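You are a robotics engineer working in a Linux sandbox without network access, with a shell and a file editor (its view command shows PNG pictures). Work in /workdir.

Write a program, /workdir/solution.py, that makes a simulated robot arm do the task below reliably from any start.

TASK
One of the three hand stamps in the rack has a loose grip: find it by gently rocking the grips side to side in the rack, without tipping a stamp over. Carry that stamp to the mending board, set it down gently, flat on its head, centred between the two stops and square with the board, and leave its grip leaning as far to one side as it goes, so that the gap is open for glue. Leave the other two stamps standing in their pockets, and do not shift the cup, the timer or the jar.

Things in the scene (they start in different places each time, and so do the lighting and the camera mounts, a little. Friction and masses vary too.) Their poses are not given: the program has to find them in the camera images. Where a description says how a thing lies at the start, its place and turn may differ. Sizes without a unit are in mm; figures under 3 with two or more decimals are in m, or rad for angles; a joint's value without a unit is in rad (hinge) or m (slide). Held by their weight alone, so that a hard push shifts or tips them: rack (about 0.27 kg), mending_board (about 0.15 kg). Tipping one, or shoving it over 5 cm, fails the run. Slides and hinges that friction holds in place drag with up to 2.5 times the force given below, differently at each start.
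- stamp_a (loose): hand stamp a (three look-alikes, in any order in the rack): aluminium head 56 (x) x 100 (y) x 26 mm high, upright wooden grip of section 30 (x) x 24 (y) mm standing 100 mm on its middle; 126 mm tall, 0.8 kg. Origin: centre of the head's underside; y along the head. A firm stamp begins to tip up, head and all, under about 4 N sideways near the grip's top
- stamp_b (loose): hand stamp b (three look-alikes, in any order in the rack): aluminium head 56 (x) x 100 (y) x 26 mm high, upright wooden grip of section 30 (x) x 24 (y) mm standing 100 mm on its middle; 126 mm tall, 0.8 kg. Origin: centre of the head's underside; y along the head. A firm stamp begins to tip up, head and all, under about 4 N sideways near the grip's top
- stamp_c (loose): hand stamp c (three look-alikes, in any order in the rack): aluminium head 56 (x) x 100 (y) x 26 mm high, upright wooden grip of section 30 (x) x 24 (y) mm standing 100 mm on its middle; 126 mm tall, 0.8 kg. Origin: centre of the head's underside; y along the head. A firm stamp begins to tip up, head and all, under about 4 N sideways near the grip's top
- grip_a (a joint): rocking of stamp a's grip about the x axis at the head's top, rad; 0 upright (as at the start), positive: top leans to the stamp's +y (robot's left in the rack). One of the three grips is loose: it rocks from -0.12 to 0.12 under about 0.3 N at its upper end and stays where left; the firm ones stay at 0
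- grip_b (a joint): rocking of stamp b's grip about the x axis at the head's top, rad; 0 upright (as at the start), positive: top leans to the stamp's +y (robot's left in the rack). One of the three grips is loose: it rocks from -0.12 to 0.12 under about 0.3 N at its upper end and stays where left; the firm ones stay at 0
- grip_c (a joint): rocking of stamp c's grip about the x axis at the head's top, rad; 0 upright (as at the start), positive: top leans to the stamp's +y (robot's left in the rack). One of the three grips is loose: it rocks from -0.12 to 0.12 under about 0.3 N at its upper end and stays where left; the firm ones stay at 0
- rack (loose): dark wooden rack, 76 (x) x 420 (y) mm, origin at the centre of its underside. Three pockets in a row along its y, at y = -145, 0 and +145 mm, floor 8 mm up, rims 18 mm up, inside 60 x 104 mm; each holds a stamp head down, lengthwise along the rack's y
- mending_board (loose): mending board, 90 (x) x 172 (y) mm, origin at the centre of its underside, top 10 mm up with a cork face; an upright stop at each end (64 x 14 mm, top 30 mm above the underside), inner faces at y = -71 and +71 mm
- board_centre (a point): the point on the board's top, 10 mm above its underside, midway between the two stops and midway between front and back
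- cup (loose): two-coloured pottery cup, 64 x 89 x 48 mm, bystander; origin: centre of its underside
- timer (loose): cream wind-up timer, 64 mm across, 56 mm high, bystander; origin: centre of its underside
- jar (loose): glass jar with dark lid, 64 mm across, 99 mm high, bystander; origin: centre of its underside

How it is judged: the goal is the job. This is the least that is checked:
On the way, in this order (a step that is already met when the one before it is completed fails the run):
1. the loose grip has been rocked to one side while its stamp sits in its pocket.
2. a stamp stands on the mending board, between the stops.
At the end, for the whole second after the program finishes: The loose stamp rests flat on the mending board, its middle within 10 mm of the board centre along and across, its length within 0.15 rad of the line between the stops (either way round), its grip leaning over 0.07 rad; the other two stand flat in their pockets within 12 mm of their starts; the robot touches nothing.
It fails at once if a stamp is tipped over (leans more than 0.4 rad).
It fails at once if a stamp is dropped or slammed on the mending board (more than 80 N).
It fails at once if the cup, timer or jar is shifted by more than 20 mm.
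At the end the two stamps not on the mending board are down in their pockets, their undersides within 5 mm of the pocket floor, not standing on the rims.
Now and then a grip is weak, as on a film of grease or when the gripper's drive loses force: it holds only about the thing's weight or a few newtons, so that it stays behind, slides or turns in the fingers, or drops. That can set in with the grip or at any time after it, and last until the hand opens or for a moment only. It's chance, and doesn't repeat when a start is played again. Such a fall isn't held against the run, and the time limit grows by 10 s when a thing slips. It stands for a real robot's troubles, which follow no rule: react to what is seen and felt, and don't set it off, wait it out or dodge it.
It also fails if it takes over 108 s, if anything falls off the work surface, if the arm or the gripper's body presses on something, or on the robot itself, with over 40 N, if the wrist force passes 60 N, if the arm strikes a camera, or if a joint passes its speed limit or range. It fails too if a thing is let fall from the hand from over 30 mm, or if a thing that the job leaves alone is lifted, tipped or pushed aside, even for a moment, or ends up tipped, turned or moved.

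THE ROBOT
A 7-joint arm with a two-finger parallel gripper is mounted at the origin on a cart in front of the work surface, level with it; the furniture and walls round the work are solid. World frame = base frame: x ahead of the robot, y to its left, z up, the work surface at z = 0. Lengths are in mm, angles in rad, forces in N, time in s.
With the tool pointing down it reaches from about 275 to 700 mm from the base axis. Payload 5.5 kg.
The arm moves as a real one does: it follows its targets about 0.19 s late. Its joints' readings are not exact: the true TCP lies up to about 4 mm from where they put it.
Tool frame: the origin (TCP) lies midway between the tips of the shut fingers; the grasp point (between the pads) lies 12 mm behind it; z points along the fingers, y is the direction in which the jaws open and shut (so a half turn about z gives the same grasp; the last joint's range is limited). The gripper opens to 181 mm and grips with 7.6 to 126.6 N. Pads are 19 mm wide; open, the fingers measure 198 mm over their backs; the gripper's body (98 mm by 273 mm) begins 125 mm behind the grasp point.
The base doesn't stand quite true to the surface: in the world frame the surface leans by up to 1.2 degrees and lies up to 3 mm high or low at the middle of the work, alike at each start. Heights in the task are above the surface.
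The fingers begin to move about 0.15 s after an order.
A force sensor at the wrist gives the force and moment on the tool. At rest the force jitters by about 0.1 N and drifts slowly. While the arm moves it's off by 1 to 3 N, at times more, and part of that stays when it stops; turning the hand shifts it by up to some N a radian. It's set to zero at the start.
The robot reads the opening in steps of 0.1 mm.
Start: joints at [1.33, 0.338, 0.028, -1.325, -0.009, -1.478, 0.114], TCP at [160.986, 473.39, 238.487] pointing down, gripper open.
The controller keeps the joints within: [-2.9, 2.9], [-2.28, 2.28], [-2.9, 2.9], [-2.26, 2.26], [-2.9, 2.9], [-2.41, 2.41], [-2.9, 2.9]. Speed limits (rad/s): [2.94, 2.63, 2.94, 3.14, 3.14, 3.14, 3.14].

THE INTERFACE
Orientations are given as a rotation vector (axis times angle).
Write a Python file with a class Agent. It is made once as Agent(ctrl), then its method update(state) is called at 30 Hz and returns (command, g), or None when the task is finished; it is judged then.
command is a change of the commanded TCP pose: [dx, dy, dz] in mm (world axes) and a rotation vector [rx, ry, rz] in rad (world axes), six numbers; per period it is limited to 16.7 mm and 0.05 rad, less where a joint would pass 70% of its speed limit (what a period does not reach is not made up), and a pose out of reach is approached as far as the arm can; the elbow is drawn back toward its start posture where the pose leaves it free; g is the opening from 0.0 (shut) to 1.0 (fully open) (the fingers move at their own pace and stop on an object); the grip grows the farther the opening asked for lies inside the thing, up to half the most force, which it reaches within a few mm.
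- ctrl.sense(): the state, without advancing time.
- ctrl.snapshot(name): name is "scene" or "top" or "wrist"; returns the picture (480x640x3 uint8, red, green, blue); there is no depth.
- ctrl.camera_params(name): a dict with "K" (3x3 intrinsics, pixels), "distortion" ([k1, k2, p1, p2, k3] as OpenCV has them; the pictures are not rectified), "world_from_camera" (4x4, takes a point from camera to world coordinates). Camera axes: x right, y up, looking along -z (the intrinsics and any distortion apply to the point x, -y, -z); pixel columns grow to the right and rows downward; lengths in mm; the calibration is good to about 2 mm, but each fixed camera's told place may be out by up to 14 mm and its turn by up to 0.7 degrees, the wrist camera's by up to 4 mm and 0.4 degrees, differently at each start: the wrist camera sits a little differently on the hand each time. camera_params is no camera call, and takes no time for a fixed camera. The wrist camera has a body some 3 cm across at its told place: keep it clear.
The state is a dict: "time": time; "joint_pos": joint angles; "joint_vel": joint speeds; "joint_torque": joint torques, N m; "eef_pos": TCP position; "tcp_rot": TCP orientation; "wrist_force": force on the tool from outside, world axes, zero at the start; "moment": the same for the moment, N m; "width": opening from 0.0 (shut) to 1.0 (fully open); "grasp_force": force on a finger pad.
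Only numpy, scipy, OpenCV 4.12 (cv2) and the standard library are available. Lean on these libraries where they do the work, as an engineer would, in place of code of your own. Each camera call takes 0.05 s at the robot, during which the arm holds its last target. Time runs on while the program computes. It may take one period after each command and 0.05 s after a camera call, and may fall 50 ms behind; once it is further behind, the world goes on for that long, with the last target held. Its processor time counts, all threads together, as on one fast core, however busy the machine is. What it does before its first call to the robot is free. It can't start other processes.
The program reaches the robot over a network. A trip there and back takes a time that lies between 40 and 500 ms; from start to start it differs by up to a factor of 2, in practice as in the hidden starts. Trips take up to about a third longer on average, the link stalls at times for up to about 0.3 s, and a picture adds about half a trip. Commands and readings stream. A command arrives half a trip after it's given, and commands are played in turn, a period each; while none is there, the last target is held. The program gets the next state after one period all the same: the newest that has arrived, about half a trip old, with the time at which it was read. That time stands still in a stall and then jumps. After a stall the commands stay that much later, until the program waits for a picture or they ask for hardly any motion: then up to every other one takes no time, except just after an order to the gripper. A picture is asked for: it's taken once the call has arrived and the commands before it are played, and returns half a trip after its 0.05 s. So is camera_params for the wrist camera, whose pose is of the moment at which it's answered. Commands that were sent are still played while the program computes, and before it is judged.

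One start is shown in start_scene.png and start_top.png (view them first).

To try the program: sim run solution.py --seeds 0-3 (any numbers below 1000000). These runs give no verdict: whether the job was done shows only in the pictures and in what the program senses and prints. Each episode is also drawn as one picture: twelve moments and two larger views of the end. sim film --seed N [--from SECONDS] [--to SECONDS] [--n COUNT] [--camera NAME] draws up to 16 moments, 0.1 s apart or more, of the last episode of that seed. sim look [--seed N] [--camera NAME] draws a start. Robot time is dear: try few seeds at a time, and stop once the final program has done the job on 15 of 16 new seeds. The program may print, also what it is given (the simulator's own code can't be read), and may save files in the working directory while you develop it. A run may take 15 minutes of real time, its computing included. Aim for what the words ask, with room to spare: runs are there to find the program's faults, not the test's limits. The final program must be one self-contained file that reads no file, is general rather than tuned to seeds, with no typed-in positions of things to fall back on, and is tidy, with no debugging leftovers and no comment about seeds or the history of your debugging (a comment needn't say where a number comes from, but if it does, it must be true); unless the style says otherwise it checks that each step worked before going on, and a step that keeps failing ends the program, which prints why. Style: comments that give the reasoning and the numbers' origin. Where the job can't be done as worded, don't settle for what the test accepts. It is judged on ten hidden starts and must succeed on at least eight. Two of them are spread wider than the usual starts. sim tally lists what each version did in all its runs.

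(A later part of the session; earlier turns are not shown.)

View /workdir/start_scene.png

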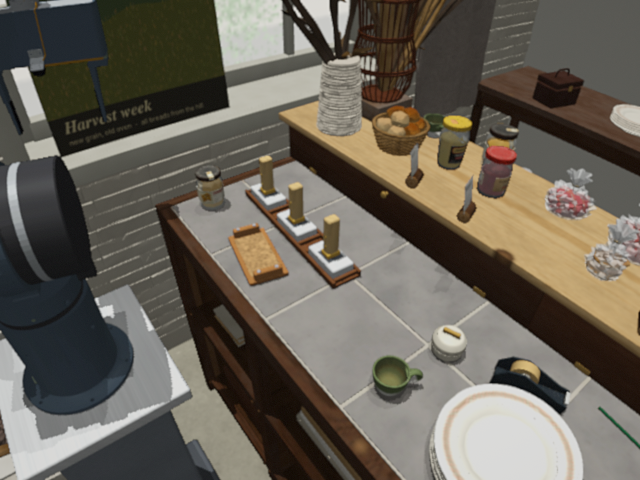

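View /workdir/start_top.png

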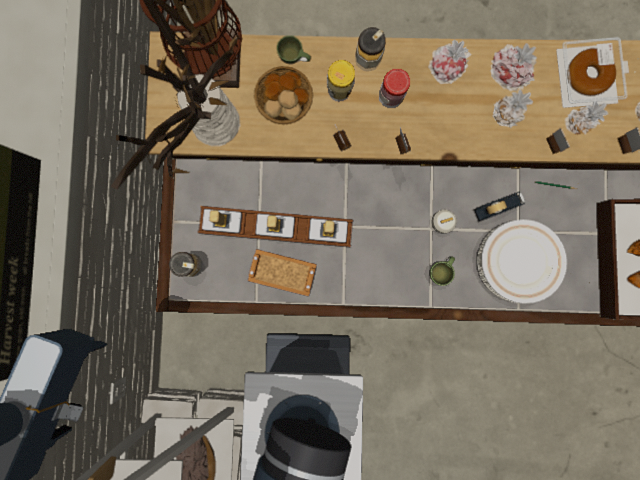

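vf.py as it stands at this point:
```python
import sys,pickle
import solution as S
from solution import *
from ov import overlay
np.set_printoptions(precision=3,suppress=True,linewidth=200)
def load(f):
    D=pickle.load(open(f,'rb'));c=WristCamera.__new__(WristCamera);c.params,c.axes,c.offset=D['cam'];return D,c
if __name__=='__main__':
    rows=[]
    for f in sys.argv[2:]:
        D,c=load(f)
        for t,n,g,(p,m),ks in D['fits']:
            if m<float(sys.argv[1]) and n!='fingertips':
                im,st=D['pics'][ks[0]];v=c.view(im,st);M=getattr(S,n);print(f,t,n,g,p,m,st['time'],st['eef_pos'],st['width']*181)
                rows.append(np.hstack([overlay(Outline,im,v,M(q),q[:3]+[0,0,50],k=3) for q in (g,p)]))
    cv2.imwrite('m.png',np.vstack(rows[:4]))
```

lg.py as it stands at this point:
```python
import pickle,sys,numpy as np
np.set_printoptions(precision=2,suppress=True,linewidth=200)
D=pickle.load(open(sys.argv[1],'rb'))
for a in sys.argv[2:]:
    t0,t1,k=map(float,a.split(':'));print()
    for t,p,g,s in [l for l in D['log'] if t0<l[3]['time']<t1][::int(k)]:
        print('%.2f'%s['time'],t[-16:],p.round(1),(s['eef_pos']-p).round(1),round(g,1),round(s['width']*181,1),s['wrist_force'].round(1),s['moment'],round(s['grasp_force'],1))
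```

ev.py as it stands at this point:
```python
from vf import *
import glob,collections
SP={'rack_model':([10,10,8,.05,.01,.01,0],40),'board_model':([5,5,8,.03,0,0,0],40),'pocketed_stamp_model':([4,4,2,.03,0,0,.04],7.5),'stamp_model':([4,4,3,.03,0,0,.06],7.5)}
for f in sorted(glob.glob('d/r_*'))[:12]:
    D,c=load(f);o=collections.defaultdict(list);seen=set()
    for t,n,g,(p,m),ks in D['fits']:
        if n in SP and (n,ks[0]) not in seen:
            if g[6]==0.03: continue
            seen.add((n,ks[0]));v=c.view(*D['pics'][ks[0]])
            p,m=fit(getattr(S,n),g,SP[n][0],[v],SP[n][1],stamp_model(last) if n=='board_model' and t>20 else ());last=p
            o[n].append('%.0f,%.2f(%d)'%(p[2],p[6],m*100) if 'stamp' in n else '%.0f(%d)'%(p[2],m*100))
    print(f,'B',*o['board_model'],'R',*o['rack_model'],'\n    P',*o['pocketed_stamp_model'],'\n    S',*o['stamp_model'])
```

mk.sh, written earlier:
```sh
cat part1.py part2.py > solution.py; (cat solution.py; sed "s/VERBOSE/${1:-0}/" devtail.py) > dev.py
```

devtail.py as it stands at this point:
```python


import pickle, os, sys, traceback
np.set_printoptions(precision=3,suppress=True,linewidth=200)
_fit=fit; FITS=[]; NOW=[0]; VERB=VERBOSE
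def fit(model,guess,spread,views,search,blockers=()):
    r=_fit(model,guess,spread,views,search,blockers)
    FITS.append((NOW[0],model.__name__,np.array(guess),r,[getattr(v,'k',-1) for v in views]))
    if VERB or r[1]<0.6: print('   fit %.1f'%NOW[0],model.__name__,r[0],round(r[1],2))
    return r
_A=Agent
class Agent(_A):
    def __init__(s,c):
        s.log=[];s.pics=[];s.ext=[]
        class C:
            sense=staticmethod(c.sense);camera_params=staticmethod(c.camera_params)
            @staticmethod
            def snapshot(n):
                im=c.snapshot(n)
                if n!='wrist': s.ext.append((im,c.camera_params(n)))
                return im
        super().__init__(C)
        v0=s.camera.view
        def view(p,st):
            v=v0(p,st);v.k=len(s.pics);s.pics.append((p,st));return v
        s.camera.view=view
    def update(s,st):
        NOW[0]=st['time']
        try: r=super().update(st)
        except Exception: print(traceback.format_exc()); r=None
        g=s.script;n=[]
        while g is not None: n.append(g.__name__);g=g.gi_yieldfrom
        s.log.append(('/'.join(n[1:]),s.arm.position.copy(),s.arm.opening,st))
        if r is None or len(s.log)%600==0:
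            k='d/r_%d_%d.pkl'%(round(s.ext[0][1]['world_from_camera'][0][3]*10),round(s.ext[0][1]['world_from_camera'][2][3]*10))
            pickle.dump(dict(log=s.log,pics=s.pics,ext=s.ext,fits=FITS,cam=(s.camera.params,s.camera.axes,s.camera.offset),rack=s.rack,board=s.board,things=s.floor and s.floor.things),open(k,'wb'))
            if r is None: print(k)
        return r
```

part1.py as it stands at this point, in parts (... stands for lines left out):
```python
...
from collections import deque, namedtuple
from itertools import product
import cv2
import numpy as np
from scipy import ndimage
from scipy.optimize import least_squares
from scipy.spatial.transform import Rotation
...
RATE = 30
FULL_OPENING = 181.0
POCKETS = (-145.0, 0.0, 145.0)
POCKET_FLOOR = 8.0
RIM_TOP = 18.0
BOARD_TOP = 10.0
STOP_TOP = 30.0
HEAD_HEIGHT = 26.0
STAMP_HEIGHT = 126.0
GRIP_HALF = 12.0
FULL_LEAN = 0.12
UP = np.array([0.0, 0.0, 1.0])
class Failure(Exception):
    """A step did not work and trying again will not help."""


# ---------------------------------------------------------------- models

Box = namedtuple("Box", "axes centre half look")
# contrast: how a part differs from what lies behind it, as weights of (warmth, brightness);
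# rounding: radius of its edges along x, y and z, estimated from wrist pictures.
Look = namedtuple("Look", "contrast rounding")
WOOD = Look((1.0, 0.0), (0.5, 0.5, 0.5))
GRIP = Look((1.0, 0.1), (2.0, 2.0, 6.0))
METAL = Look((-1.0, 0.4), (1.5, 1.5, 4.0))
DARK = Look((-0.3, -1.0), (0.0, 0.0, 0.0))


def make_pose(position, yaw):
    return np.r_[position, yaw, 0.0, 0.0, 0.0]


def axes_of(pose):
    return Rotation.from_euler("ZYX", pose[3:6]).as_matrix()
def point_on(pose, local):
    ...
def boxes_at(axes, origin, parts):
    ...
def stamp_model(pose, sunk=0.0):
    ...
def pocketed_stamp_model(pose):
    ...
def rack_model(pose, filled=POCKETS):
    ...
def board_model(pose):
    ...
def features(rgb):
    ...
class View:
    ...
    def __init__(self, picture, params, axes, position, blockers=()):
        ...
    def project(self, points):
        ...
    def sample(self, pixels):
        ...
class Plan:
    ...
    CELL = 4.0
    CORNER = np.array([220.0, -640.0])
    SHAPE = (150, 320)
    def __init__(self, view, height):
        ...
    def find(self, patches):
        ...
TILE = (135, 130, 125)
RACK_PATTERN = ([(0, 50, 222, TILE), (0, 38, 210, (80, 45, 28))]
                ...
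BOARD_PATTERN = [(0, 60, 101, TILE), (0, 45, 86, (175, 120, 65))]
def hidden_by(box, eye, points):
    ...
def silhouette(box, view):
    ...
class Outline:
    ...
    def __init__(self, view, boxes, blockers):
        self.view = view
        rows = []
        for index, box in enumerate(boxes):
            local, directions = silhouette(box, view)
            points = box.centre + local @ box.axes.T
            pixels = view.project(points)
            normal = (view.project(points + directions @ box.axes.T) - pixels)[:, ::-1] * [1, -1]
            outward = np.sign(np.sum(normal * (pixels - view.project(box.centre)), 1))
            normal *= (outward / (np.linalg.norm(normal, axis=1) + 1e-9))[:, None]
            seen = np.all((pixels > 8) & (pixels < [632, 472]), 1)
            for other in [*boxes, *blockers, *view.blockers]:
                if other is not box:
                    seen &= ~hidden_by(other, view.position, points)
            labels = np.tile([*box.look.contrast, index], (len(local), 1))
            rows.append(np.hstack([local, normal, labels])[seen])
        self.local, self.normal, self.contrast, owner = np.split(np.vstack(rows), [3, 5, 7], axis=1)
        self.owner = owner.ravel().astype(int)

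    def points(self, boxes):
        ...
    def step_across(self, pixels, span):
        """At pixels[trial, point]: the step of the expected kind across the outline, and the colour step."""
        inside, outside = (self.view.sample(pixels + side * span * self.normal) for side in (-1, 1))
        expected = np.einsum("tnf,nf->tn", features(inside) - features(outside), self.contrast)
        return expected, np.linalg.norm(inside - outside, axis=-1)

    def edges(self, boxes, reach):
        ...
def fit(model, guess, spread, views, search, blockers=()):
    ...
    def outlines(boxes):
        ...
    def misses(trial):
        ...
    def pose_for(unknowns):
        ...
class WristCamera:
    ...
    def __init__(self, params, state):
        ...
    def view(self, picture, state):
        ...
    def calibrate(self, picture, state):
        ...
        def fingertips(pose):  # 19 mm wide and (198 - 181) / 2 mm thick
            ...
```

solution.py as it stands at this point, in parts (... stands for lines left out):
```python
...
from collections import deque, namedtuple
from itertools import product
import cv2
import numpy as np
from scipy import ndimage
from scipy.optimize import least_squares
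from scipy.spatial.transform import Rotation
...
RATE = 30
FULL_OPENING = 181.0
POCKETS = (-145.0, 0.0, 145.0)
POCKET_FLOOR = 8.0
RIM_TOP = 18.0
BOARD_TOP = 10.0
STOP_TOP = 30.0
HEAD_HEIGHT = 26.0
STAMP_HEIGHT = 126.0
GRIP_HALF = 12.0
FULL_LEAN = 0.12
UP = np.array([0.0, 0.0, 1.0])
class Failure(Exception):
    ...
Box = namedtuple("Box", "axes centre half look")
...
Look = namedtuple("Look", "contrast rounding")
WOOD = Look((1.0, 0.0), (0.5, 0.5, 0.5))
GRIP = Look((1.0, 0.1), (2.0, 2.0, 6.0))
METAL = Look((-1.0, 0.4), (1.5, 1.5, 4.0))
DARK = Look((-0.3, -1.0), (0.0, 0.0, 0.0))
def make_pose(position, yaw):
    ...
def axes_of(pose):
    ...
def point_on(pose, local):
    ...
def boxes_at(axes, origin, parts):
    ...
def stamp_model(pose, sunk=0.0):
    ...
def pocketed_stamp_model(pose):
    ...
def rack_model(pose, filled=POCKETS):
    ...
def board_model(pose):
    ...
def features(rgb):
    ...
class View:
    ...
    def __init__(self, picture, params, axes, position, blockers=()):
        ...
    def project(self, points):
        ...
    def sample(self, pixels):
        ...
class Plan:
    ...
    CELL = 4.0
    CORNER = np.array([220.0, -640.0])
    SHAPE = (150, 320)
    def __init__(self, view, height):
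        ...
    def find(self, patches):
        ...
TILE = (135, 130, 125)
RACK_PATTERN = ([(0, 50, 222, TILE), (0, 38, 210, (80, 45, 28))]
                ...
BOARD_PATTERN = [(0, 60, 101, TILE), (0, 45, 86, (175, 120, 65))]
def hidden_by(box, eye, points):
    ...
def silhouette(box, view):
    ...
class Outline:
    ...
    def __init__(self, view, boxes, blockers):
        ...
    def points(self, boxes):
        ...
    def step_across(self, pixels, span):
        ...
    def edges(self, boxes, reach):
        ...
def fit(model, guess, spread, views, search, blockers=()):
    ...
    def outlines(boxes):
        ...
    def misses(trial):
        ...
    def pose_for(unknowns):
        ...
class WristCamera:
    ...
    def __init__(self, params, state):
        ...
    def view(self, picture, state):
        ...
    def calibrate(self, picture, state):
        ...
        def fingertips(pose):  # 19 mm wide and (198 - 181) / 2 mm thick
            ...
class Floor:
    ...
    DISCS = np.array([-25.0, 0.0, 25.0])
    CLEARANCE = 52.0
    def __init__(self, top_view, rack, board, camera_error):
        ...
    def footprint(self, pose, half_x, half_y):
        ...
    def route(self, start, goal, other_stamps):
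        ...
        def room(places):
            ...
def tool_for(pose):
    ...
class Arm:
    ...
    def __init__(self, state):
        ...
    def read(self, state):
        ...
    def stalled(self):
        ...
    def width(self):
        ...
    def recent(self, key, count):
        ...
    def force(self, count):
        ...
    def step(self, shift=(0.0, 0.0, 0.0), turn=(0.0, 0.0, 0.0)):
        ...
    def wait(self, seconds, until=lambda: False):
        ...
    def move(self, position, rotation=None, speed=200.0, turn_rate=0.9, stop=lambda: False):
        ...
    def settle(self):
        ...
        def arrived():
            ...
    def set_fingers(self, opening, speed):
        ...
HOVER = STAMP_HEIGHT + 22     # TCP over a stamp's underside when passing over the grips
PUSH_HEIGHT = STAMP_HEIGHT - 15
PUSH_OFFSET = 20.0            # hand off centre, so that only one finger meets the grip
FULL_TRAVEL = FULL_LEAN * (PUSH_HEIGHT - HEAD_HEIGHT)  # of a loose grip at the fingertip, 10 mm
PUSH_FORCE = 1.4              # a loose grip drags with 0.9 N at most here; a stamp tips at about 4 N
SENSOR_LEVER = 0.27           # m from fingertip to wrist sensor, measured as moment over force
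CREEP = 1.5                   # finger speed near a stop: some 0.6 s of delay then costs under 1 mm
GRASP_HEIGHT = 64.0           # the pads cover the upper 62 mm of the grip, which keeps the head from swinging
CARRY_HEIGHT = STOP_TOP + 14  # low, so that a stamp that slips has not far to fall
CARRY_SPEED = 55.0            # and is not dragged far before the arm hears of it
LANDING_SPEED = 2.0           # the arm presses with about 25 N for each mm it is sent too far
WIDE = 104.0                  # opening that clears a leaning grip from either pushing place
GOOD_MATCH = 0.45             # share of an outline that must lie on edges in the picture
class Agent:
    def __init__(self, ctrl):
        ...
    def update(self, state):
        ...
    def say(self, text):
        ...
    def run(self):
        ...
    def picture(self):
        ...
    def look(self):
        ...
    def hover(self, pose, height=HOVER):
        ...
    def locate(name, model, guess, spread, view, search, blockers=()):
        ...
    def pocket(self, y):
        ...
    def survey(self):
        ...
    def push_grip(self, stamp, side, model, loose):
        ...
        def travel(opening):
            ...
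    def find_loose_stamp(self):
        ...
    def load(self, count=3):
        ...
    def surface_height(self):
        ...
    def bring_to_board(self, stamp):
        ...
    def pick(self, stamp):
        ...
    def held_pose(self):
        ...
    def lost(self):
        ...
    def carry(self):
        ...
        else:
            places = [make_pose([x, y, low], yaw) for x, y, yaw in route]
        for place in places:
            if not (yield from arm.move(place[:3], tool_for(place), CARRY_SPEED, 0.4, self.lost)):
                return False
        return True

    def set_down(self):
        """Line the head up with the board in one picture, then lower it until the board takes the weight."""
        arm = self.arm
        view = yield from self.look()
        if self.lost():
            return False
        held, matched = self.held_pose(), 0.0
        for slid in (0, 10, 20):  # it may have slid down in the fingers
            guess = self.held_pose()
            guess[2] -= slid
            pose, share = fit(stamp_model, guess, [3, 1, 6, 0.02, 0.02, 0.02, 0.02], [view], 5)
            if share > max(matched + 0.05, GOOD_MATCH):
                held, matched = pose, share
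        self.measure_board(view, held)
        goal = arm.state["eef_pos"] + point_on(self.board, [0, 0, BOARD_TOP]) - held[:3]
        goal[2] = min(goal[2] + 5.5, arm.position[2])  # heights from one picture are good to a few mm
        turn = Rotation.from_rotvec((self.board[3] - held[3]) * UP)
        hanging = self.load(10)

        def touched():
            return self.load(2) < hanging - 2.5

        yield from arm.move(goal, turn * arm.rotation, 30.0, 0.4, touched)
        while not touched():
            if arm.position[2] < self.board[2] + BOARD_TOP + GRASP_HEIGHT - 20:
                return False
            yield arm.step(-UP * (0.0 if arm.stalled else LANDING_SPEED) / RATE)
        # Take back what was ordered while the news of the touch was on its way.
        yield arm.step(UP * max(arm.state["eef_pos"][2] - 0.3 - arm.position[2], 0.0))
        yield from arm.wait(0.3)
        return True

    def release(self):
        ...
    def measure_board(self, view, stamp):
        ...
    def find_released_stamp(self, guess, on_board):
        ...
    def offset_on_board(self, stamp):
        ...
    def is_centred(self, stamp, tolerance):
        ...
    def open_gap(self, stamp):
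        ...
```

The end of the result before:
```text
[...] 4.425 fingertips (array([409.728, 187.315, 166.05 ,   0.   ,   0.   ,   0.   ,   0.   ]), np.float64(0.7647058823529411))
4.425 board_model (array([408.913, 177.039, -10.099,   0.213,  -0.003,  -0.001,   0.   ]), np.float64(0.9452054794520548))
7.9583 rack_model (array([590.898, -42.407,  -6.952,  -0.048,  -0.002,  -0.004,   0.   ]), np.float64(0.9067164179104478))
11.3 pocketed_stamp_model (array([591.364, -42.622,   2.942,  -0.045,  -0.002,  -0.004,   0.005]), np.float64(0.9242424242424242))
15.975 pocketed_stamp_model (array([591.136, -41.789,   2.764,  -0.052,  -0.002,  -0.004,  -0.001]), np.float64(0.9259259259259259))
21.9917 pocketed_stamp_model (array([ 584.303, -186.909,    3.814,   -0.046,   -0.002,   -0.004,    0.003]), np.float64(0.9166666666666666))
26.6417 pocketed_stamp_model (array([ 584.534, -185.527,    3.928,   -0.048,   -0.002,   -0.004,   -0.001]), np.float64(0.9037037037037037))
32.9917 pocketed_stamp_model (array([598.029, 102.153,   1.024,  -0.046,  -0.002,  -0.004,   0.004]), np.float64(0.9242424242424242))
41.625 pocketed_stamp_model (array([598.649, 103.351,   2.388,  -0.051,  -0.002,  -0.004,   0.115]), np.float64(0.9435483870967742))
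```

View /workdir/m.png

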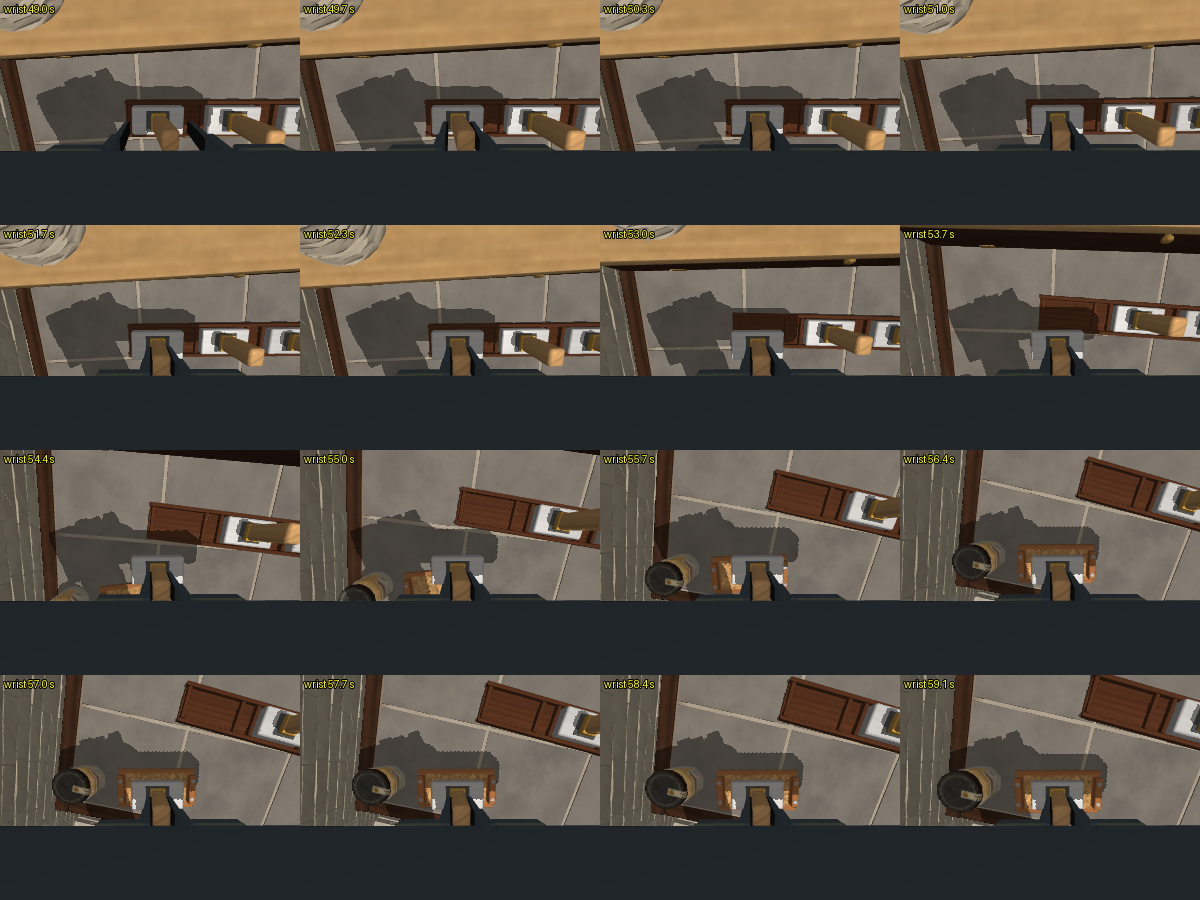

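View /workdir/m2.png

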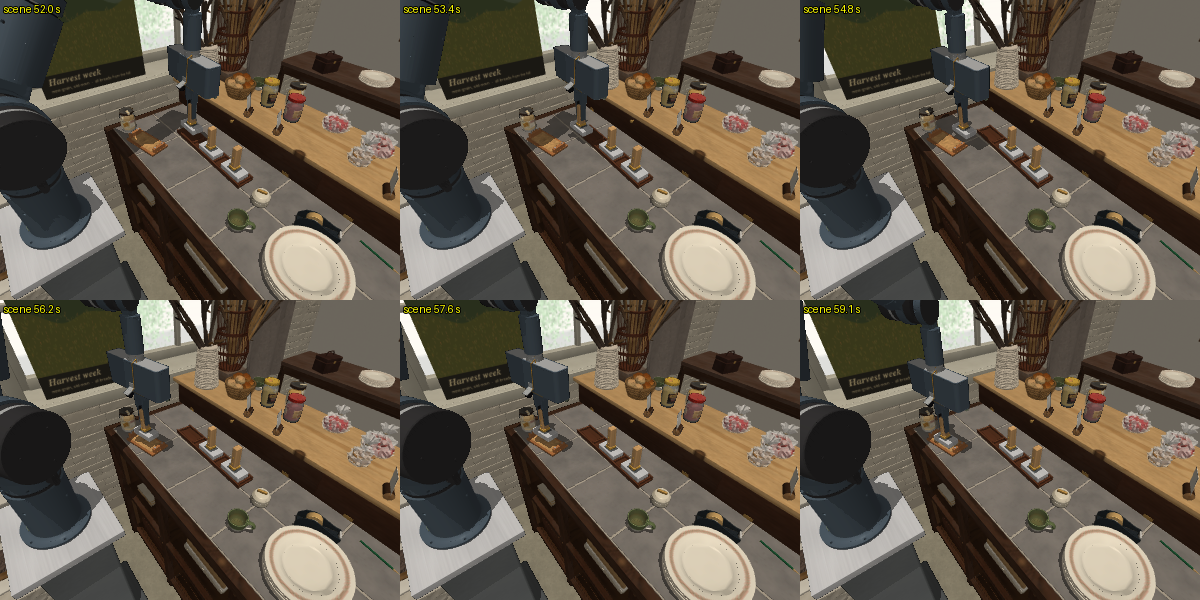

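```bash
cd /workdir; cat > td.py <<'E'
from vf import *
for f in sys.argv[1:]:
    D,c=load(f);L=D['log'];I=[i for i,l in enumerate(L) if l[0].endswith('set_down')]
    if not I: continue
    F0=L[I[0]][3]['wrist_force'][2];z=next(l[3]['eef_pos'][2] for l in L[I[0]:] if l[3]['wrist_force'][2]>F0+2)
    t=L[I[0]][3]['time'];Fs=[q for q in D['fits'] if q[0]<t]
    pk=[q for q in Fs if q[1][:3]=='poc'][-1];gh=D['pics'][pk[4][0]][1]['eef_pos']-pk[3][0][:3]
    b=Fs[-1][3][0];tcp=D['pics'][Fs[-1][4][0]][1]['eef_pos']
    print(f,'felt hang %.1f'%(z-b[2]-10),'at pick',gh.round(1),'held',*['%s %.2f'%((tcp-q[3][0][:3]).round(1),q[3][1]) for q in Fs if q[1]=='stamp_model'])
E
python3 td.py $(ls -tr d/r_* | tail -8)
```

```text
d/r_4075_13838.pkl felt hang 63.5 at pick [-0.1  1.2 63.5] held [ 1.6  0.2 66.3] 0.96 [ 1.6  0.2 66.3] 0.96 [ 1.5  0.1 66.2] 0.96
d/r_4016_13572.pkl felt hang 67.0 at pick [-0.4  0.6 64.2] held [ 0.9 -0.4 65.4] 0.94 [ 0.9 -0.4 65.5] 0.93 [ 2.  -1.6 73.6] 0.61
d/r_4036_13812.pkl felt hang 64.5 at pick [ 0.1  1.  63.6] held [ 1.8  1.  64.6] 0.91 [ 1.8  0.9 64.6] 0.96 [ 1.6  0.9 64.1] 0.83
d/r_4286_13694.pkl felt hang 63.7 at pick [-0.6 -0.3 63.4] held [ 0.6  0.1 64.6] 0.94 [ 0.6  0.1 64.5] 0.95 [ 0.7 -0.1 64.4] 0.95
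d/r_4052_13863.pkl felt hang 64.6 at pick [-0.2  0.7 64.1] held [ 1.1  0.2 65.8] 0.92 [ 1.   0.1 65.8] 0.91 [ 1.  -0.3 65.3] 0.96
d/r_4036_13581.pkl felt hang 63.6 at pick [ 0.2  0.1 63.9] held [ 1.8  0.4 64.9] 0.86 [ 1.8  0.4 65.1] 0.88 [ 1.7  0.2 64.7] 0.89
d/r_4130_13594.pkl felt hang 64.1 at pick [-0.9 -0.2 64.2] held [ 2.   0.7 66. ] 0.95 [ 2.   0.7 66.2] 0.93 [ 4.8 -0.7 82.2] 0.73
```

```bash
cd /workdir; python3 - <<'E'
s=open('part2.py').read()
def rep(a,b):
    global s
    assert s.count(a)==1,a
    s=s.replace(a,b)
rep("""        self.measure_board(view, held)
""","""        held[2] = min(held[2], self.held_pose()[2])  # but never up
        self.measure_board(view, held)
        yield from arm.set_fingers(arm.width - 0.6, speed=2.5)
""")
open('part2.py','w').write(s)
E
sed -i "s/len(s.log)%600==0/len(s.log)%600==0 or (VERB and 'set_down' in n and len(s.log)%25==0)/" devtail.py
sh mk.sh 1; sim run dev.py --seeds 10 | tail -18; python3 lg.py d/r_4181_13882.pkl 50:70:4 | grep set_; python3 td.py d/r_4181_13882.pkl
```

```text
       fit 33.0 pocketed_stamp_model [598.101 102.442   1.548  -0.046  -0.002  -0.004   0.004] 0.92
       fit 41.1 pocketed_stamp_model [598.52  102.797   2.333  -0.051  -0.002  -0.004   0.113] 0.93
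     46.1 s: the grip in the pocket at +145 mm has 19.4 mm of play
       fit 47.5 pocketed_stamp_model [598.396 101.846   1.504  -0.043  -0.002  -0.004  -0.11 ] 0.93
       fit 56.1 stamp_model [409.194 175.016  49.462   0.211  -0.     -0.011   0.007] 0.92
       fit 56.1 stamp_model [409.205 175.165  49.704   0.212  -0.     -0.004   0.007] 0.95
       fit 56.1 stamp_model [406.997 176.372  37.437   0.212   0.008   0.002  -0.002] 0.93
       fit 56.1 board_model [408.369 176.687  -9.481   0.213  -0.003  -0.001   0.   ] 0.92
       fit 67.0 stamp_model [407.439 179.121   0.985   0.215   0.004  -0.001   0.001] 0.91
       fit 67.0 board_model [409.071 177.181  -8.941   0.214  -0.003  -0.001   0.   ] 0.96
       fit 69.0 stamp_model [407.235 178.745  -0.626   0.217   0.004  -0.001   0.004] 0.9
       fit 74.9 stamp_model [407.244 180.005   0.466   0.215   0.004  -0.001   0.052] 0.76
       fit 74.9 stamp_model [407.242 180.108   0.441   0.215   0.004  -0.001   0.124] 0.91
       fit 74.9 board_model [409.098 177.385  -8.912   0.214  -0.003  -0.001   0.   ] 0.94
     75.4 s: done: off centre -1.2 mm across and +3.0 mm along, turned +0.000 rad, grip leaning 0.124 rad
    d/r_4181_13882.pkl
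seed 10 drawn, picture: /workdir/pics/film_18_10.png
1 run
57.01 down/set_fingers [409.  176.9 101.3] [-0.2  0.   0.2] 16.3 23.7 [ 1.5  1.4 -7.3] [-0.03 -0.01  0.  ] 63.3
57.12 down/set_fingers [409.  176.9 101.3] [0.  0.2 0.3] 16.7 23.7 [ 1.3  1.4 -7.3] [-0.05  0.02  0.01] 63.3
57.27 down/set_fingers [409.  176.9 101.3] [0.1 0.2 0.4] 17.0 23.7 [ 1.3  1.5 -7.5] [-0.05  0.02  0.01] 63.3
57.41 down/set_fingers [409.  176.9 101.3] [0.3 0.3 0.4] 17.3 23.7 [ 1.5  1.3 -7.2] [-0.07 -0.    0.02] 63.3
57.51 down/set_fingers [409.  176.9 101.3] [0.2 0.4 0.4] 17.7 23.7 [ 1.2  1.5 -7.4] [-0.05  0.03  0.01] 63.3
57.67 down/set_fingers [409.  176.9 101.3] [0.3 0.4 0.4] 18.0 23.7 [ 1.3  1.4 -7.5] [-0.05  0.03  0.01] 63.3
57.79 down/set_fingers [409.  176.9 101.3] [0.3 0.4 0.4] 18.3 23.7 [ 1.3  1.6 -7.4] [-0.06  0.02  0.01] 63.3
57.94 down/set_fingers [409.  176.9 101.3] [0.4 0.4 0.4] 18.6 23.7 [ 1.3  1.5 -7.3] [-0.06  0.03  0.  ] 63.3
58.08 down/set_fingers [409.  176.9 101.3] [0.4 0.4 0.4] 19.0 23.7 [ 1.3  1.6 -7.4] [-0.05  0.03  0.01] 63.3
58.20 down/set_fingers [409.  176.9 101.3] [0.5 0.4 0.4] 19.3 23.7 [ 1.3  1.4 -7.4] [-0.06  0.02  0.01] 63.3
58.34 down/set_fingers [409.  176.9 101.3] [0.5 0.5 0.4] 19.6 23.7 [ 1.4  1.1 -7. ] [-0.05  0.03  0.01] 63.3
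58.48 down/set_fingers [409.  176.9 101.3] [0.5 0.5 0.4] 20.0 23.7 [ 1.3  1.2 -7.3] [-0.06  0.02  0.02] 63.3
58.61 down/set_fingers [409.  176.9 101.3] [0.5 0.5 0.4] 20.3 23.7 [ 1.3  1.4 -7.5] [-0.05  0.03  0.01] 63.3
58.73 down/set_fingers [409.  176.9 101.3] [0.6 0.5 0.4] 20.6 23.7 [ 1.2  1.4 -7.4] [-0.05  0.03  0.01] 63.3
58.85 down/set_fingers [409.  176.9 101.3] [0.6 0.5 0.4] 21.0 23.7 [ 1.4  1.5 -7.5] [-0.05  0.03  0.02] 63.3
59.01 down/set_fingers [409.  176.9 101.3] [0.2 0.3 0.4] 21.3 23.7 [ 1.6  1.4 -7.4] [-0.09  0.06  0.03] 63.3
59.12 down/set_fingers [409.  176.9 101.3] [0.2 0.3 0.4] 21.6 23.7 [ 1.4  1.4 -7.2] [-0.05  0.03  0.01] 63.3
59.27 down/set_fingers [409.  176.9 101.3] [0.2 0.3 0.4] 22.0 23.7 [ 1.4  1.4 -7.5] [-0.05  0.02  0.02] 63.3
59.40 down/set_fingers [409.  176.9 101.3] [0.3 0.3 0.4] 22.3 23.7 [ 1.7  1.3 -7.3] [-0.05  0.03  0.01] 63.3
59.54 down/set_fingers [409.  176.9 101.3] [0.3 0.3 0.4] 22.6 23.7 [ 1.6  1.5 -7.4] [-0.06  0.03  0.02] 63.3
59.67 down/set_fingers [409.  176.9 101.3] [-0.   0.2  0.4] 22.9 23.7 [ 1.5  1.4 -7.6] [-0.08  0.07  0.03] 63.3
59.81 rd/set_down/move [409.  176.9 101.2] [-0.   0.2  0.5] 23.1 23.7 [ 1.5  1.3 -7.7] [-0.05  0.02  0.02] 63.3
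59.94 rd/set_down/move [408.9 177.   99.2] [0.1 0.1 2.5] 23.1 23.7 [ 1.6  1.3 -7.5] [-0.04  0.03  0.02] 56.1
60.07 rd/set_down/move [408.8 177.3  95.3] [ 0.2 -0.2  6.4] 23.1 23.8 [ 1.5  1.2 -7.2] [-0.05  0.03  0.03] 44.6
60.21 rd/set_down/move [408.7 177.5  91.4] [ 0.3 -0.4 10.3] 23.1 23.8 [ 1.6  1.3 -7.2] [-0.04  0.01  0.02] 32.5
60.34 rd/set_down/move [408.6 177.7  87.4] [ 0.1 -0.7 13.9] 23.1 23.8 [ 2.   1.1 -7.3] [-0.04  0.01  0.02] 32.3
60.44 rd/set_down/move [408.5 178.   83.4] [ 0.7 -0.5 16.9] 23.1 23.8 [ 1.1  1.  -7.1] [-0.11  0.12  0.02] 32.3
60.59 rd/set_down/move [408.3 178.2  79.5] [ 4.   1.4 18. ] 23.1 23.8 [ 1.7  1.5 -6.8] [ 0.04 -0.15  0.  ] 32.2
60.73 rd/set_down/move [408.2 178.4  75.5] [ 1.9  0.2 16.7] 23.1 23.8 [ 0.4  1.3 -7.8] [-0.08  0.09  0.01] 32.3
60.88 rd/set_down/move [408.1 178.7  71.7] [ 1.1 -0.3 15.5] 23.1 23.8 [ 1.2  1.7 -7.3] [-0.07  0.03  0.01] 32.3
61.01 rd/set_down/move [408.1 178.8  69.7] [ 0.8 -0.3 13.4] 23.1 23.8 [ 0.5  1.  -7.5] [-0.06  0.03  0.02] 32.3
61.29 o_board/set_down [408.1 178.8  69.4] [0.3 0.1 5.1] 23.1 23.8 [ 2.3  1.6 -6.7] [-0.07  0.03  0.01] 32.3
61.42 o_board/set_down [408.1 178.8  69.2] [0.  0.1 2.2] 23.1 23.8 [ 1.3  1.6 -7.7] [-0.05  0.04  0.02] 32.3
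61.56 o_board/set_down [408.1 178.8  68.9] [0.  0.2 1.3] 23.1 23.8 [ 1.2  1.4 -7.6] [-0.05  0.03  0.02] 32.3
61.65 o_board/set_down [408.1 178.8  68.6] [0.2 0.3 1.5] 23.1 23.8 [ 1.2  1.3 -7.8] [-0.05  0.02  0.01] 32.3
61.82 o_board/set_down [408.1 178.8  68.4] [0.3 0.4 1.7] 23.1 23.8 [ 1.4  1.2 -7.5] [-0.04  0.02  0.01] 32.3
61.94 o_board/set_down [408.1 178.8  68.1] [0.2 0.3 1.5] 23.1 23.8 [ 1.7  1.1 -7.5] [-0.05  0.02  0.02] 32.3
62.09 o_board/set_down [408.1 178.8  67.8] [0.1 0.3 1.3] 23.1 23.8 [ 1.   1.2 -7.4] [-0.05  0.03  0.  ] 32.3
62.23 o_board/set_down [408.1 178.8  67.6] [0.1 0.3 1.4] 23.1 23.8 [ 1.2  1.1 -7.5] [-0.05  0.02  0.02] 32.3
62.36 o_board/set_down [408.1 178.8  67.3] [0.1 0.3 1.4] 23.1 23.8 [ 1.1  1.4 -7.4] [-0.06  0.02  0.01] 32.3
62.48 o_board/set_down [408.1 178.8  67. ] [0.2 0.3 1.4] 23.1 23.8 [ 1.2  1.1 -7.1] [-0.05  0.02  0.  ] 32.3
62.58 o_board/set_down [408.1 178.8  66.8] [0.1 0.3 1.5] 23.1 23.8 [ 1.1  1.4 -7.3] [-0.05  0.01  0.  ] 32.3
62.76 o_board/set_down [408.1 178.8  66.5] [0.1 0.3 1.4] 23.1 23.8 [ 1.3  1.4 -7.1] [-0.06  0.02  0.01] 32.3
62.88 o_board/set_down [408.1 178.8  66.2] [0.1 0.3 1.4] 23.1 23.8 [ 1.6  1.4 -7.3] [-0.05  0.02  0.02] 32.3
63.02 o_board/set_down [408.1 178.8  66. ] [0.1 0.3 1.4] 23.1 23.8 [ 1.5  1.2 -7.4] [-0.06  0.02  0.02] 32.3
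63.14 o_board/set_down [408.1 178.8  65.7] [0.1 0.3 1.4] 23.1 23.8 [ 1.3  1.5 -7.3] [-0.05  0.02  0.02] 32.3
63.25 o_board/set_down [408.1 178.8  65.4] [0.2 0.3 1.5] 23.1 23.8 [ 1.5  1.4 -7.6] [-0.05  0.03  0.02] 32.3
63.41 o_board/set_down [408.1 178.8  65.2] [0.2 0.3 1.4] 23.1 23.8 [ 1.5  1.4 -7.3] [-0.05  0.03  0.02] 32.3
63.56 o_board/set_down [408.1 178.8  64.9] [0.1 0.3 1.4] 23.1 23.8 [ 1.7  1.6 -7.6] [-0.05  0.03  0.02] 32.3
63.67 o_board/set_down [408.1 178.8  64.6] [0.1 0.3 1.4] 23.1 23.8 [ 1.6  2.  -7.4] [-0.06  0.03  0.02] 32.3
63.83 o_board/set_down [408.1 178.8  64.4] [0.2 0.3 1.4] 23.1 23.8 [ 1.5  1.8 -7.2] [-0.06  0.03  0.02] 32.3
63.92 o_board/set_down [408.1 178.8  64.1] [0.2 0.3 1.5] 23.1 23.8 [ 1.5  2.1 -6.2] [-0.05  0.05  0.01] 32.3
64.08 rd/set_down/wait [408.1 178.8  65.1] [0.2 0.3 0.3] 23.1 23.8 [0.1 2.1 2.2] [0.03 0.42 0.01] 32.2
64.21 rd/set_down/wait [408.1 178.8  65.1] [0.2 0.3 0.2] 23.1 23.8 [-1.6  1.6  9.2] [-0.06  0.96  0.01] 32.2
64.35 ease/set_fingers [408.1 178.8  65.1] [0.3 0.3 0.2] 24.7 23.8 [-3.3  1.8 16.9] [-0.    1.35  0.02] 32.2
64.49 ease/set_fingers [408.1 178.8  65.1] [0.2 0.3 0.2] 31.2 23.8 [-2.   2.4 14.1] [0.14 1.03 0.01] 32.2
69.44 grip/set_fingers [403.6 198.9 112. ] [0.  1.1 0.7] 97.8 104.0 [ 1.5  1.5 -0. ] [-0.04  0.03  0.  ] 0.0
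69.62 grip/set_fingers [403.6 198.9 112. ] [-0.1  1.1  0.4] 85.5 104.0 [1.1 1.6 0.2] [-0.02  0.03  0.01] 0.0
69.75 grip/set_fingers [403.6 198.9 112. ] [-0.2  1.1  0.2] 73.2 104.0 [ 1.5  1.4 -0. ] [-0.02  0.03  0.02] 0.0
d/r_4181_13882.pkl felt hang 64.9 at pick [-0.3  0.8 63.8] held [-1.1  1.5 64. ] 0.92 [-1.1  1.4 52.4] 0.95 [ 1.1  0.2 64.7] 0.93
```

```bash
cd /workdir; cat > t.py <<'E'
from vf import *
o=[]
for f in ('d/r_4181_13882.pkl','d/r_4016_13572.pkl'):
  D,c=load(f);r=[]
  for t,n,g,(p,m),ks in [q for q in D['fits'] if q[1]=='stamp_model'][1:3]:
    im,st=D['pics'][ks[0]];r.append(overlay(Outline,im,c.view(im,st),stamp_model(p),p[:3]+[0,0,40]))
  o.append(np.hstack(r))
cv2.imwrite('m.png',np.vstack(o))
E
python3 t.py
```

View /workdir/m.png

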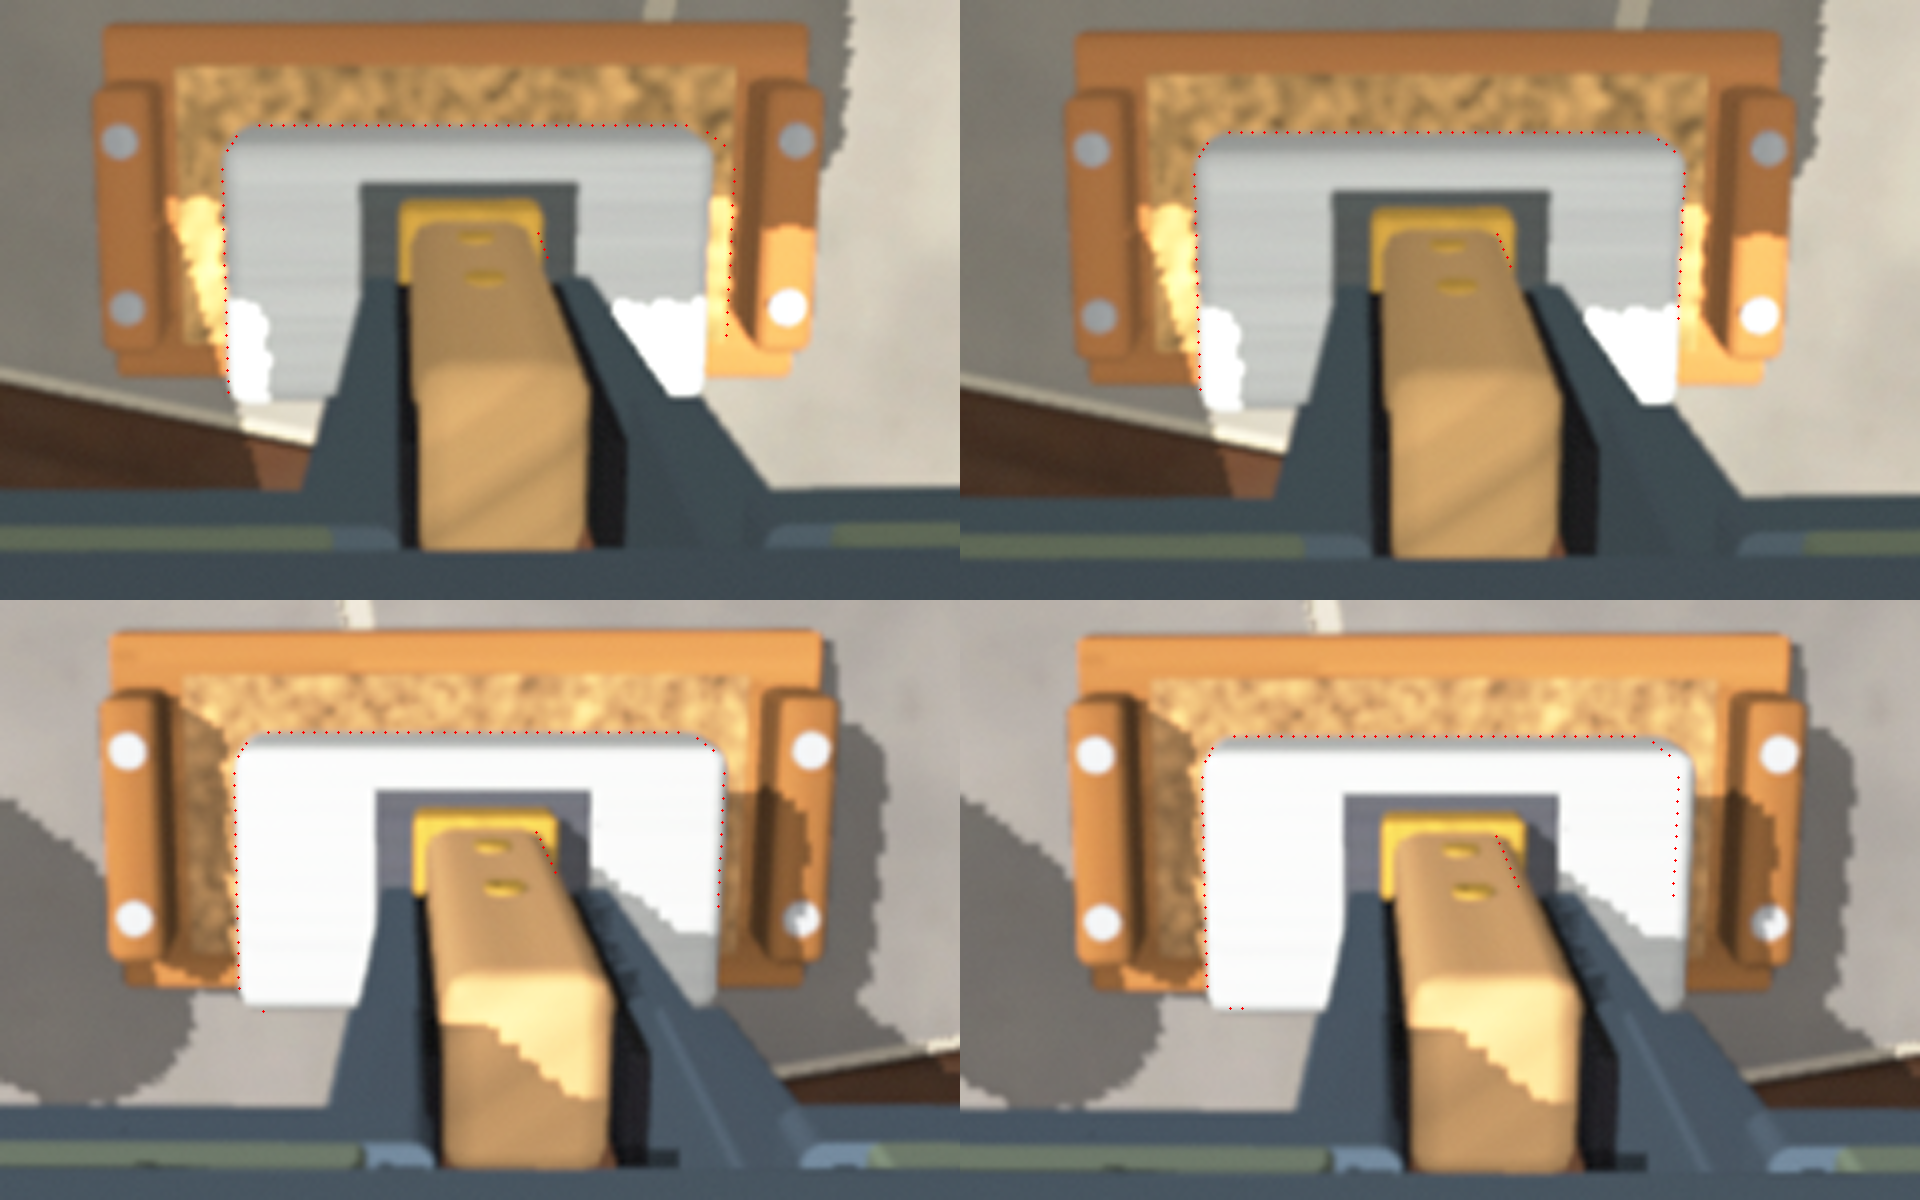

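```bash
cd /workdir; python3 - <<'E'
def rep(a,b):
    global s
    assert s.count(a)==1,a
    s=s.replace(a,b)
s=open('part1.py').read()
a=s.index('# rounding: radius');b=s.index('def make_pose')
s=s[:a]+'''# warmest: the most warmth it can have itself, which keeps sunlit cork from passing for metal;
# rounding: radius of its edges along x, y and z, estimated from wrist pictures.
Look = namedtuple("Look", "contrast warmest rounding")
WOOD = Look((1.0, 0.0), np.inf, (0.5, 0.5, 0.5))
GRIP = Look((1.0, 0.1), np.inf, (2.0, 2.0, 6.0))
METAL = Look((-1.0, 0.3), 0.35, (1.5, 1.5, 4.0))
DARK = Look((-0.3, -1.0), np.inf, (0.0, 0.0, 0.0))


'''+s[b:]
rep("[*box.look.contrast, index]","[*box.look.contrast, box.look.warmest, index]")
rep("""self.contrast, owner = np.split(np.vstack(rows), [3, 5, 7], axis=1)
        self.owner = owner.ravel().astype(int)""","""self.contrast, rest = np.split(np.vstack(rows), [3, 5, 7], axis=1)
        self.warmest, self.owner = rest[:, 0], rest[:, 1].astype(int)""")
rep("""        expected = np.einsum("tnf,nf->tn", features(inside) - features(outside), self.contrast)
""","""        own = features(inside)
        expected = np.einsum("tnf,nf->tn", own - features(outside), self.contrast) * (own[..., 0] < self.warmest)
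""")
open('part1.py','w').write(s)
s=open('part2.py').read()
a=s.index('        held, matched = self.held_pose(), 0.0');b=s.index('        goal = arm.state["eef_pos"] + point_on')
s=s[:a]+'''        held = self.measure_held_stamp(view)
        self.measure_board(view, held)
        arm.opening = arm.width - 0.25  # a light grip lets the pads slide if the board comes too soon
'''+s[b:]
rep("    def set_down(self):",'''    def measure_held_stamp(self, view):
        """The stamp may have slid down in the fingers, but not up; in doubt take the lowest place."""
        grasped = self.held_pose()
        guesses = [make_pose(grasped[:3] - slid * UP, grasped[3]) for slid in (0, 12, 24)]
        fits = [fit(stamp_model, guess, [3, 1, 6, 0.02, 0.02, 0.02, 0.02], [view], 5) for guess in guesses]
        needed = max(max(matched for _, matched in fits) - 0.06, GOOD_MATCH)
        held = min((pose for pose, matched in fits if matched >= needed), key=lambda pose: pose[2], default=grasped)
        held[2] = min(held[2], grasped[2])
        return held

    def set_down(self):''')
open('part2.py','w').write(s)
E
sed -i "s/ or (VERB and 'set_down' in n and len(s.log)%25==0)//" devtail.py
cat > sliptail.py <<'E'

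_B=Agent
class Agent(_B):
    phase=0
    def update(s,st):
        r=super().update(st)
        if r is None: return r
        tag=s.log[-1][0]
        if s.phase==0 and 'bring' in tag:
            d=np.linalg.norm(st['eef_pos'][:2]-s.board[:2])
            if COND: s.phase=1; print('LOOSEN',st['time'],st['eef_pos'])
        if s.phase==1:
            if s.arm.opening>30: s.phase=2
            else: return r[0],24.15/181
        return r
E
sh mk.sh 1; python3 ev.py | tail -18
t(){ (cat dev.py; sed "s/COND/$1/" sliptail.py) > slip.py; sim run slip.py --seeds $2 | sed -n '1,2p;/LOOSEN/,$p'; }
t "'carry' in tag and d<110" 3; t "'carry' in tag and d<190" 9;  t "'carry' in tag" 13
```

```text
d/r_4091_13882.pkl B -9(96) -10(91) -9(95) -9(95) R -8(87) 
    P 4,0.00(91) 2,-0.01(86) 2,0.00(90) 2,-0.01(85) 1,0.01(85) 2,0.11(89) 1,-0.11(88) 
    S 35,-0.02(96) -6,-0.00(78) -1,0.00(85) -3,0.12(75)
d/r_4130_13594.pkl B -7(94) -8(91) -7(95) -7(94) R -7(88) 
    P 3,0.00(90) 3,-0.00(91) 3,0.00(90) 3,0.11(91) 2,-0.12(92) 
    S 36,-0.07(93) -2,0.00(89) -2,-0.00(88) -2,0.12(86)
d/r_4173_13940.pkl B -7(95) R -8(90) 
    P 3,0.01(91) 2,-0.00(90) 4,0.00(93) 3,-0.00(90) 1,0.00(91) 1,0.11(93) 
    S
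d/r_4181_13882.pkl B -10(95) -9(91) -9(97) -9(96) R -7(89) 
    P 3,0.01(92) 3,-0.00(91) 4,0.00(90) 4,-0.00(91) 2,0.00(92) 2,0.11(92) 2,-0.11(92) 
    S 37,-0.05(92) 1,0.00(91) -1,0.00(90) 0,0.12(90)
d/r_4236_13549.pkl B -9(96) -9(91) -9(95) -9(95) R -9(88) 
    P 2,0.00(91) 2,0.11(90) 1,-0.12(91) 
    S 45,0.00(92) -2,0.00(89) 1,0.01(88) -1,0.12(88)
d/r_4243_13561.pkl B -5(94) -6(91) -6(95) -6(93) R -9(91) 
    P 3,0.01(92) 1,0.01(91) 3,0.01(92) 2,0.01(93) 2,0.01(92) 0,0.12(93) 0,-0.10(91) 
    S 41,-0.05(95) -6,0.00(87) 2,0.01(88) -2,0.12(75)
seed 3: ran (70.09 s, 2.91 s of it while the program computed)
  peaks (forces smoothed over 0.04 s; joint_speed as a share of its limit): {'wrist_N': 15.68, 'joint_speed': 0.23}
    LOOSEN 35.025 [478.957  60.75  101.621]
       fit 40.7 stamp_model [464.891 125.465   8.452  -0.308  -0.05   -0.081  -0.002] 0.73
       fit 40.7 stamp_model [464.602 124.365  11.702  -0.303   0.009  -0.151  -0.013] 0.79
       fit 40.7 stamp_model [465.295 128.433   8.649  -0.315   0.082   0.117   0.008] 0.57
       fit 40.7 stamp_model [464.905 125.476   8.404  -0.308  -0.05   -0.076   0.005] 0.73
       fit 40.7 stamp_model [464.08  126.276  10.568  -0.311   0.133  -0.039  -0.073] 0.63
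       fit 40.7 stamp_model [464.56  123.444  12.374  -0.285   0.008  -0.269  -0.155] 0.81
       fit 40.7 board_model [454.972 166.696 -10.068  -0.3    -0.003  -0.001   0.   ] 0.93
     41.3 s: the stamp slipped
       fit 44.5 pocketed_stamp_model [465.996 121.323  17.578  -0.284   0.008  -0.269  -0.125] 0.77
       fit 50.8 stamp_model [453.125 167.674  38.874  -0.298   0.014   0.008  -0.008] 0.95
       fit 50.8 stamp_model [453.147 167.682  38.896  -0.298   0.013   0.008  -0.008] 0.95
       fit 50.8 stamp_model [448.368 163.682  16.864  -0.298  -0.003  -0.001   0.008] 0.68
       fit 50.8 board_model [455.032 165.429  -9.01   -0.303  -0.003  -0.001   0.   ] 0.91
       fit 59.8 stamp_model [455.584 165.775   1.392  -0.31    0.002  -0.001   0.   ] 0.91
       fit 59.8 board_model [455.348 165.907  -8.805  -0.302  -0.003  -0.001   0.   ] 0.98
       fit 61.9 stamp_model [455.088 165.16    0.636  -0.309   0.002  -0.001   0.006] 0.89
       fit 67.8 stamp_model [455.583 166.266   0.922  -0.308   0.002  -0.001   0.059] 0.77
       fit 67.8 stamp_model [455.63  166.343   1.052  -0.308   0.002  -0.001   0.119] 0.92
       fit 67.8 board_model [455.101 165.615  -9.041  -0.301  -0.003  -0.001   0.   ] 0.97
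     68.4 s: done: off centre +0.3 mm across and +0.8 mm along, turned -0.007 rad, grip leaning 0.119 rad
    d/r_4317_13873.pkl
seed 3 drawn, picture: /workdir/pics/film_19_3.png
1 run
seed 9: ran (63.38 s, 1.61 s of it while the program computed)
  peaks (forces smoothed over 0.04 s; joint_speed as a share of its limit): {'wrist_N': 14.74, 'joint_speed': 0.26}
    LOOSEN 29.025 [569.445   9.379 101.927]
       fit 33.6 stamp_model [565.001   1.983   0.283   0.327  -0.003   0.011  -0.015] 0.88
     34.1 s: the stamp slipped
       fit 36.4 pocketed_stamp_model [564.806   2.077   1.12    0.327  -0.003   0.011  -0.007] 0.9
       fit 44.4 stamp_model [ 453.862 -128.716   36.846   -0.135    0.004    0.006   -0.006] 0.95
       fit 44.4 stamp_model [ 453.831 -128.762   36.742   -0.135    0.003    0.004   -0.005] 0.95
       fit 44.4 stamp_model [ 452.787 -127.848   29.363   -0.132    0.001    0.001    0.   ] 0.73
       fit 44.4 board_model [ 454.371 -129.441   -6.222   -0.134    0.001   -0.004    0.   ] 0.91
       fit 53.9 stamp_model [ 453.408 -129.228   -2.733   -0.133    0.008   -0.002   -0.008] 0.82
       fit 53.9 board_model [ 454.82  -129.13    -6.234   -0.133    0.001   -0.004    0.   ] 0.96
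       fit 55.8 stamp_model [ 454.997 -129.624    1.916   -0.127    0.008   -0.002    0.003] 0.88
       fit 61.4 stamp_model [ 453.594 -128.045   -2.971   -0.124    0.008   -0.002    0.06 ] 0.71
       fit 61.4 stamp_model [ 453.639 -127.962   -2.981   -0.124    0.008   -0.002    0.125] 0.83
       fit 61.4 board_model [ 455.024 -128.639   -5.986   -0.13     0.001   -0.004    0.   ] 0.96
     61.8 s: done: off centre -1.5 mm across and +0.5 mm along, turned +0.006 rad, grip leaning 0.125 rad
    d/r_4075_13838.pkl
seed 9 drawn, picture: /workdir/pics/film_20_9.png
1 run
seed 13: ran (65.88 s, 1.61 s of it while the program computed)
  peaks (forces smoothed over 0.04 s; joint_speed as a share of its limit): {'wrist_N': 13.38, 'joint_speed': 0.29}
    LOOSEN 31.1417 [636.724  26.325 101.09 ]
       fit 35.6 stamp_model [637.185  24.598   0.989   0.109  -0.005  -0.032  -0.021] 0.89
     36.0 s: the stamp slipped
       fit 38.3 pocketed_stamp_model [637.212  24.867   2.047   0.115  -0.005  -0.032  -0.018] 0.88
       fit 47.5 stamp_model [ 427.642 -100.825   36.759    0.162    0.022    0.016   -0.009] 0.95
       fit 47.5 stamp_model [ 427.686 -101.038   36.44     0.164    0.012    0.003    0.002] 0.94
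       fit 47.5 stamp_model [ 427.636 -100.669   36.754    0.162    0.015    0.024   -0.007] 0.95
       fit 47.5 board_model [ 428.168 -100.529   -6.816    0.163   -0.006   -0.004    0.   ] 0.93
       fit 56.0 stamp_model [ 429.531 -100.856    2.119    0.159   -0.001   -0.001    0.001] 0.87
       fit 56.0 board_model [ 428.771 -100.471   -7.012    0.164   -0.006   -0.004    0.   ] 0.96
       fit 58.0 stamp_model [ 428.66  -101.146    1.354    0.161   -0.001   -0.001   -0.002] 0.89
       fit 63.9 stamp_model [ 429.469 -100.352    2.355    0.163   -0.001   -0.001    0.069] 0.76
       fit 63.9 stamp_model [ 429.478 -100.217    2.444    0.164   -0.001   -0.001    0.127] 0.89
       fit 63.9 board_model [ 428.792 -100.409   -6.714    0.164   -0.006   -0.004    0.   ] 0.96
     64.3 s: done: off centre +0.8 mm across and +0.0 mm along, turned -0.000 rad, grip leaning 0.127 rad
    d/r_4286_13694.pkl
seed 13 drawn, picture: /workdir/pics/film_21_13.png
1 run
```

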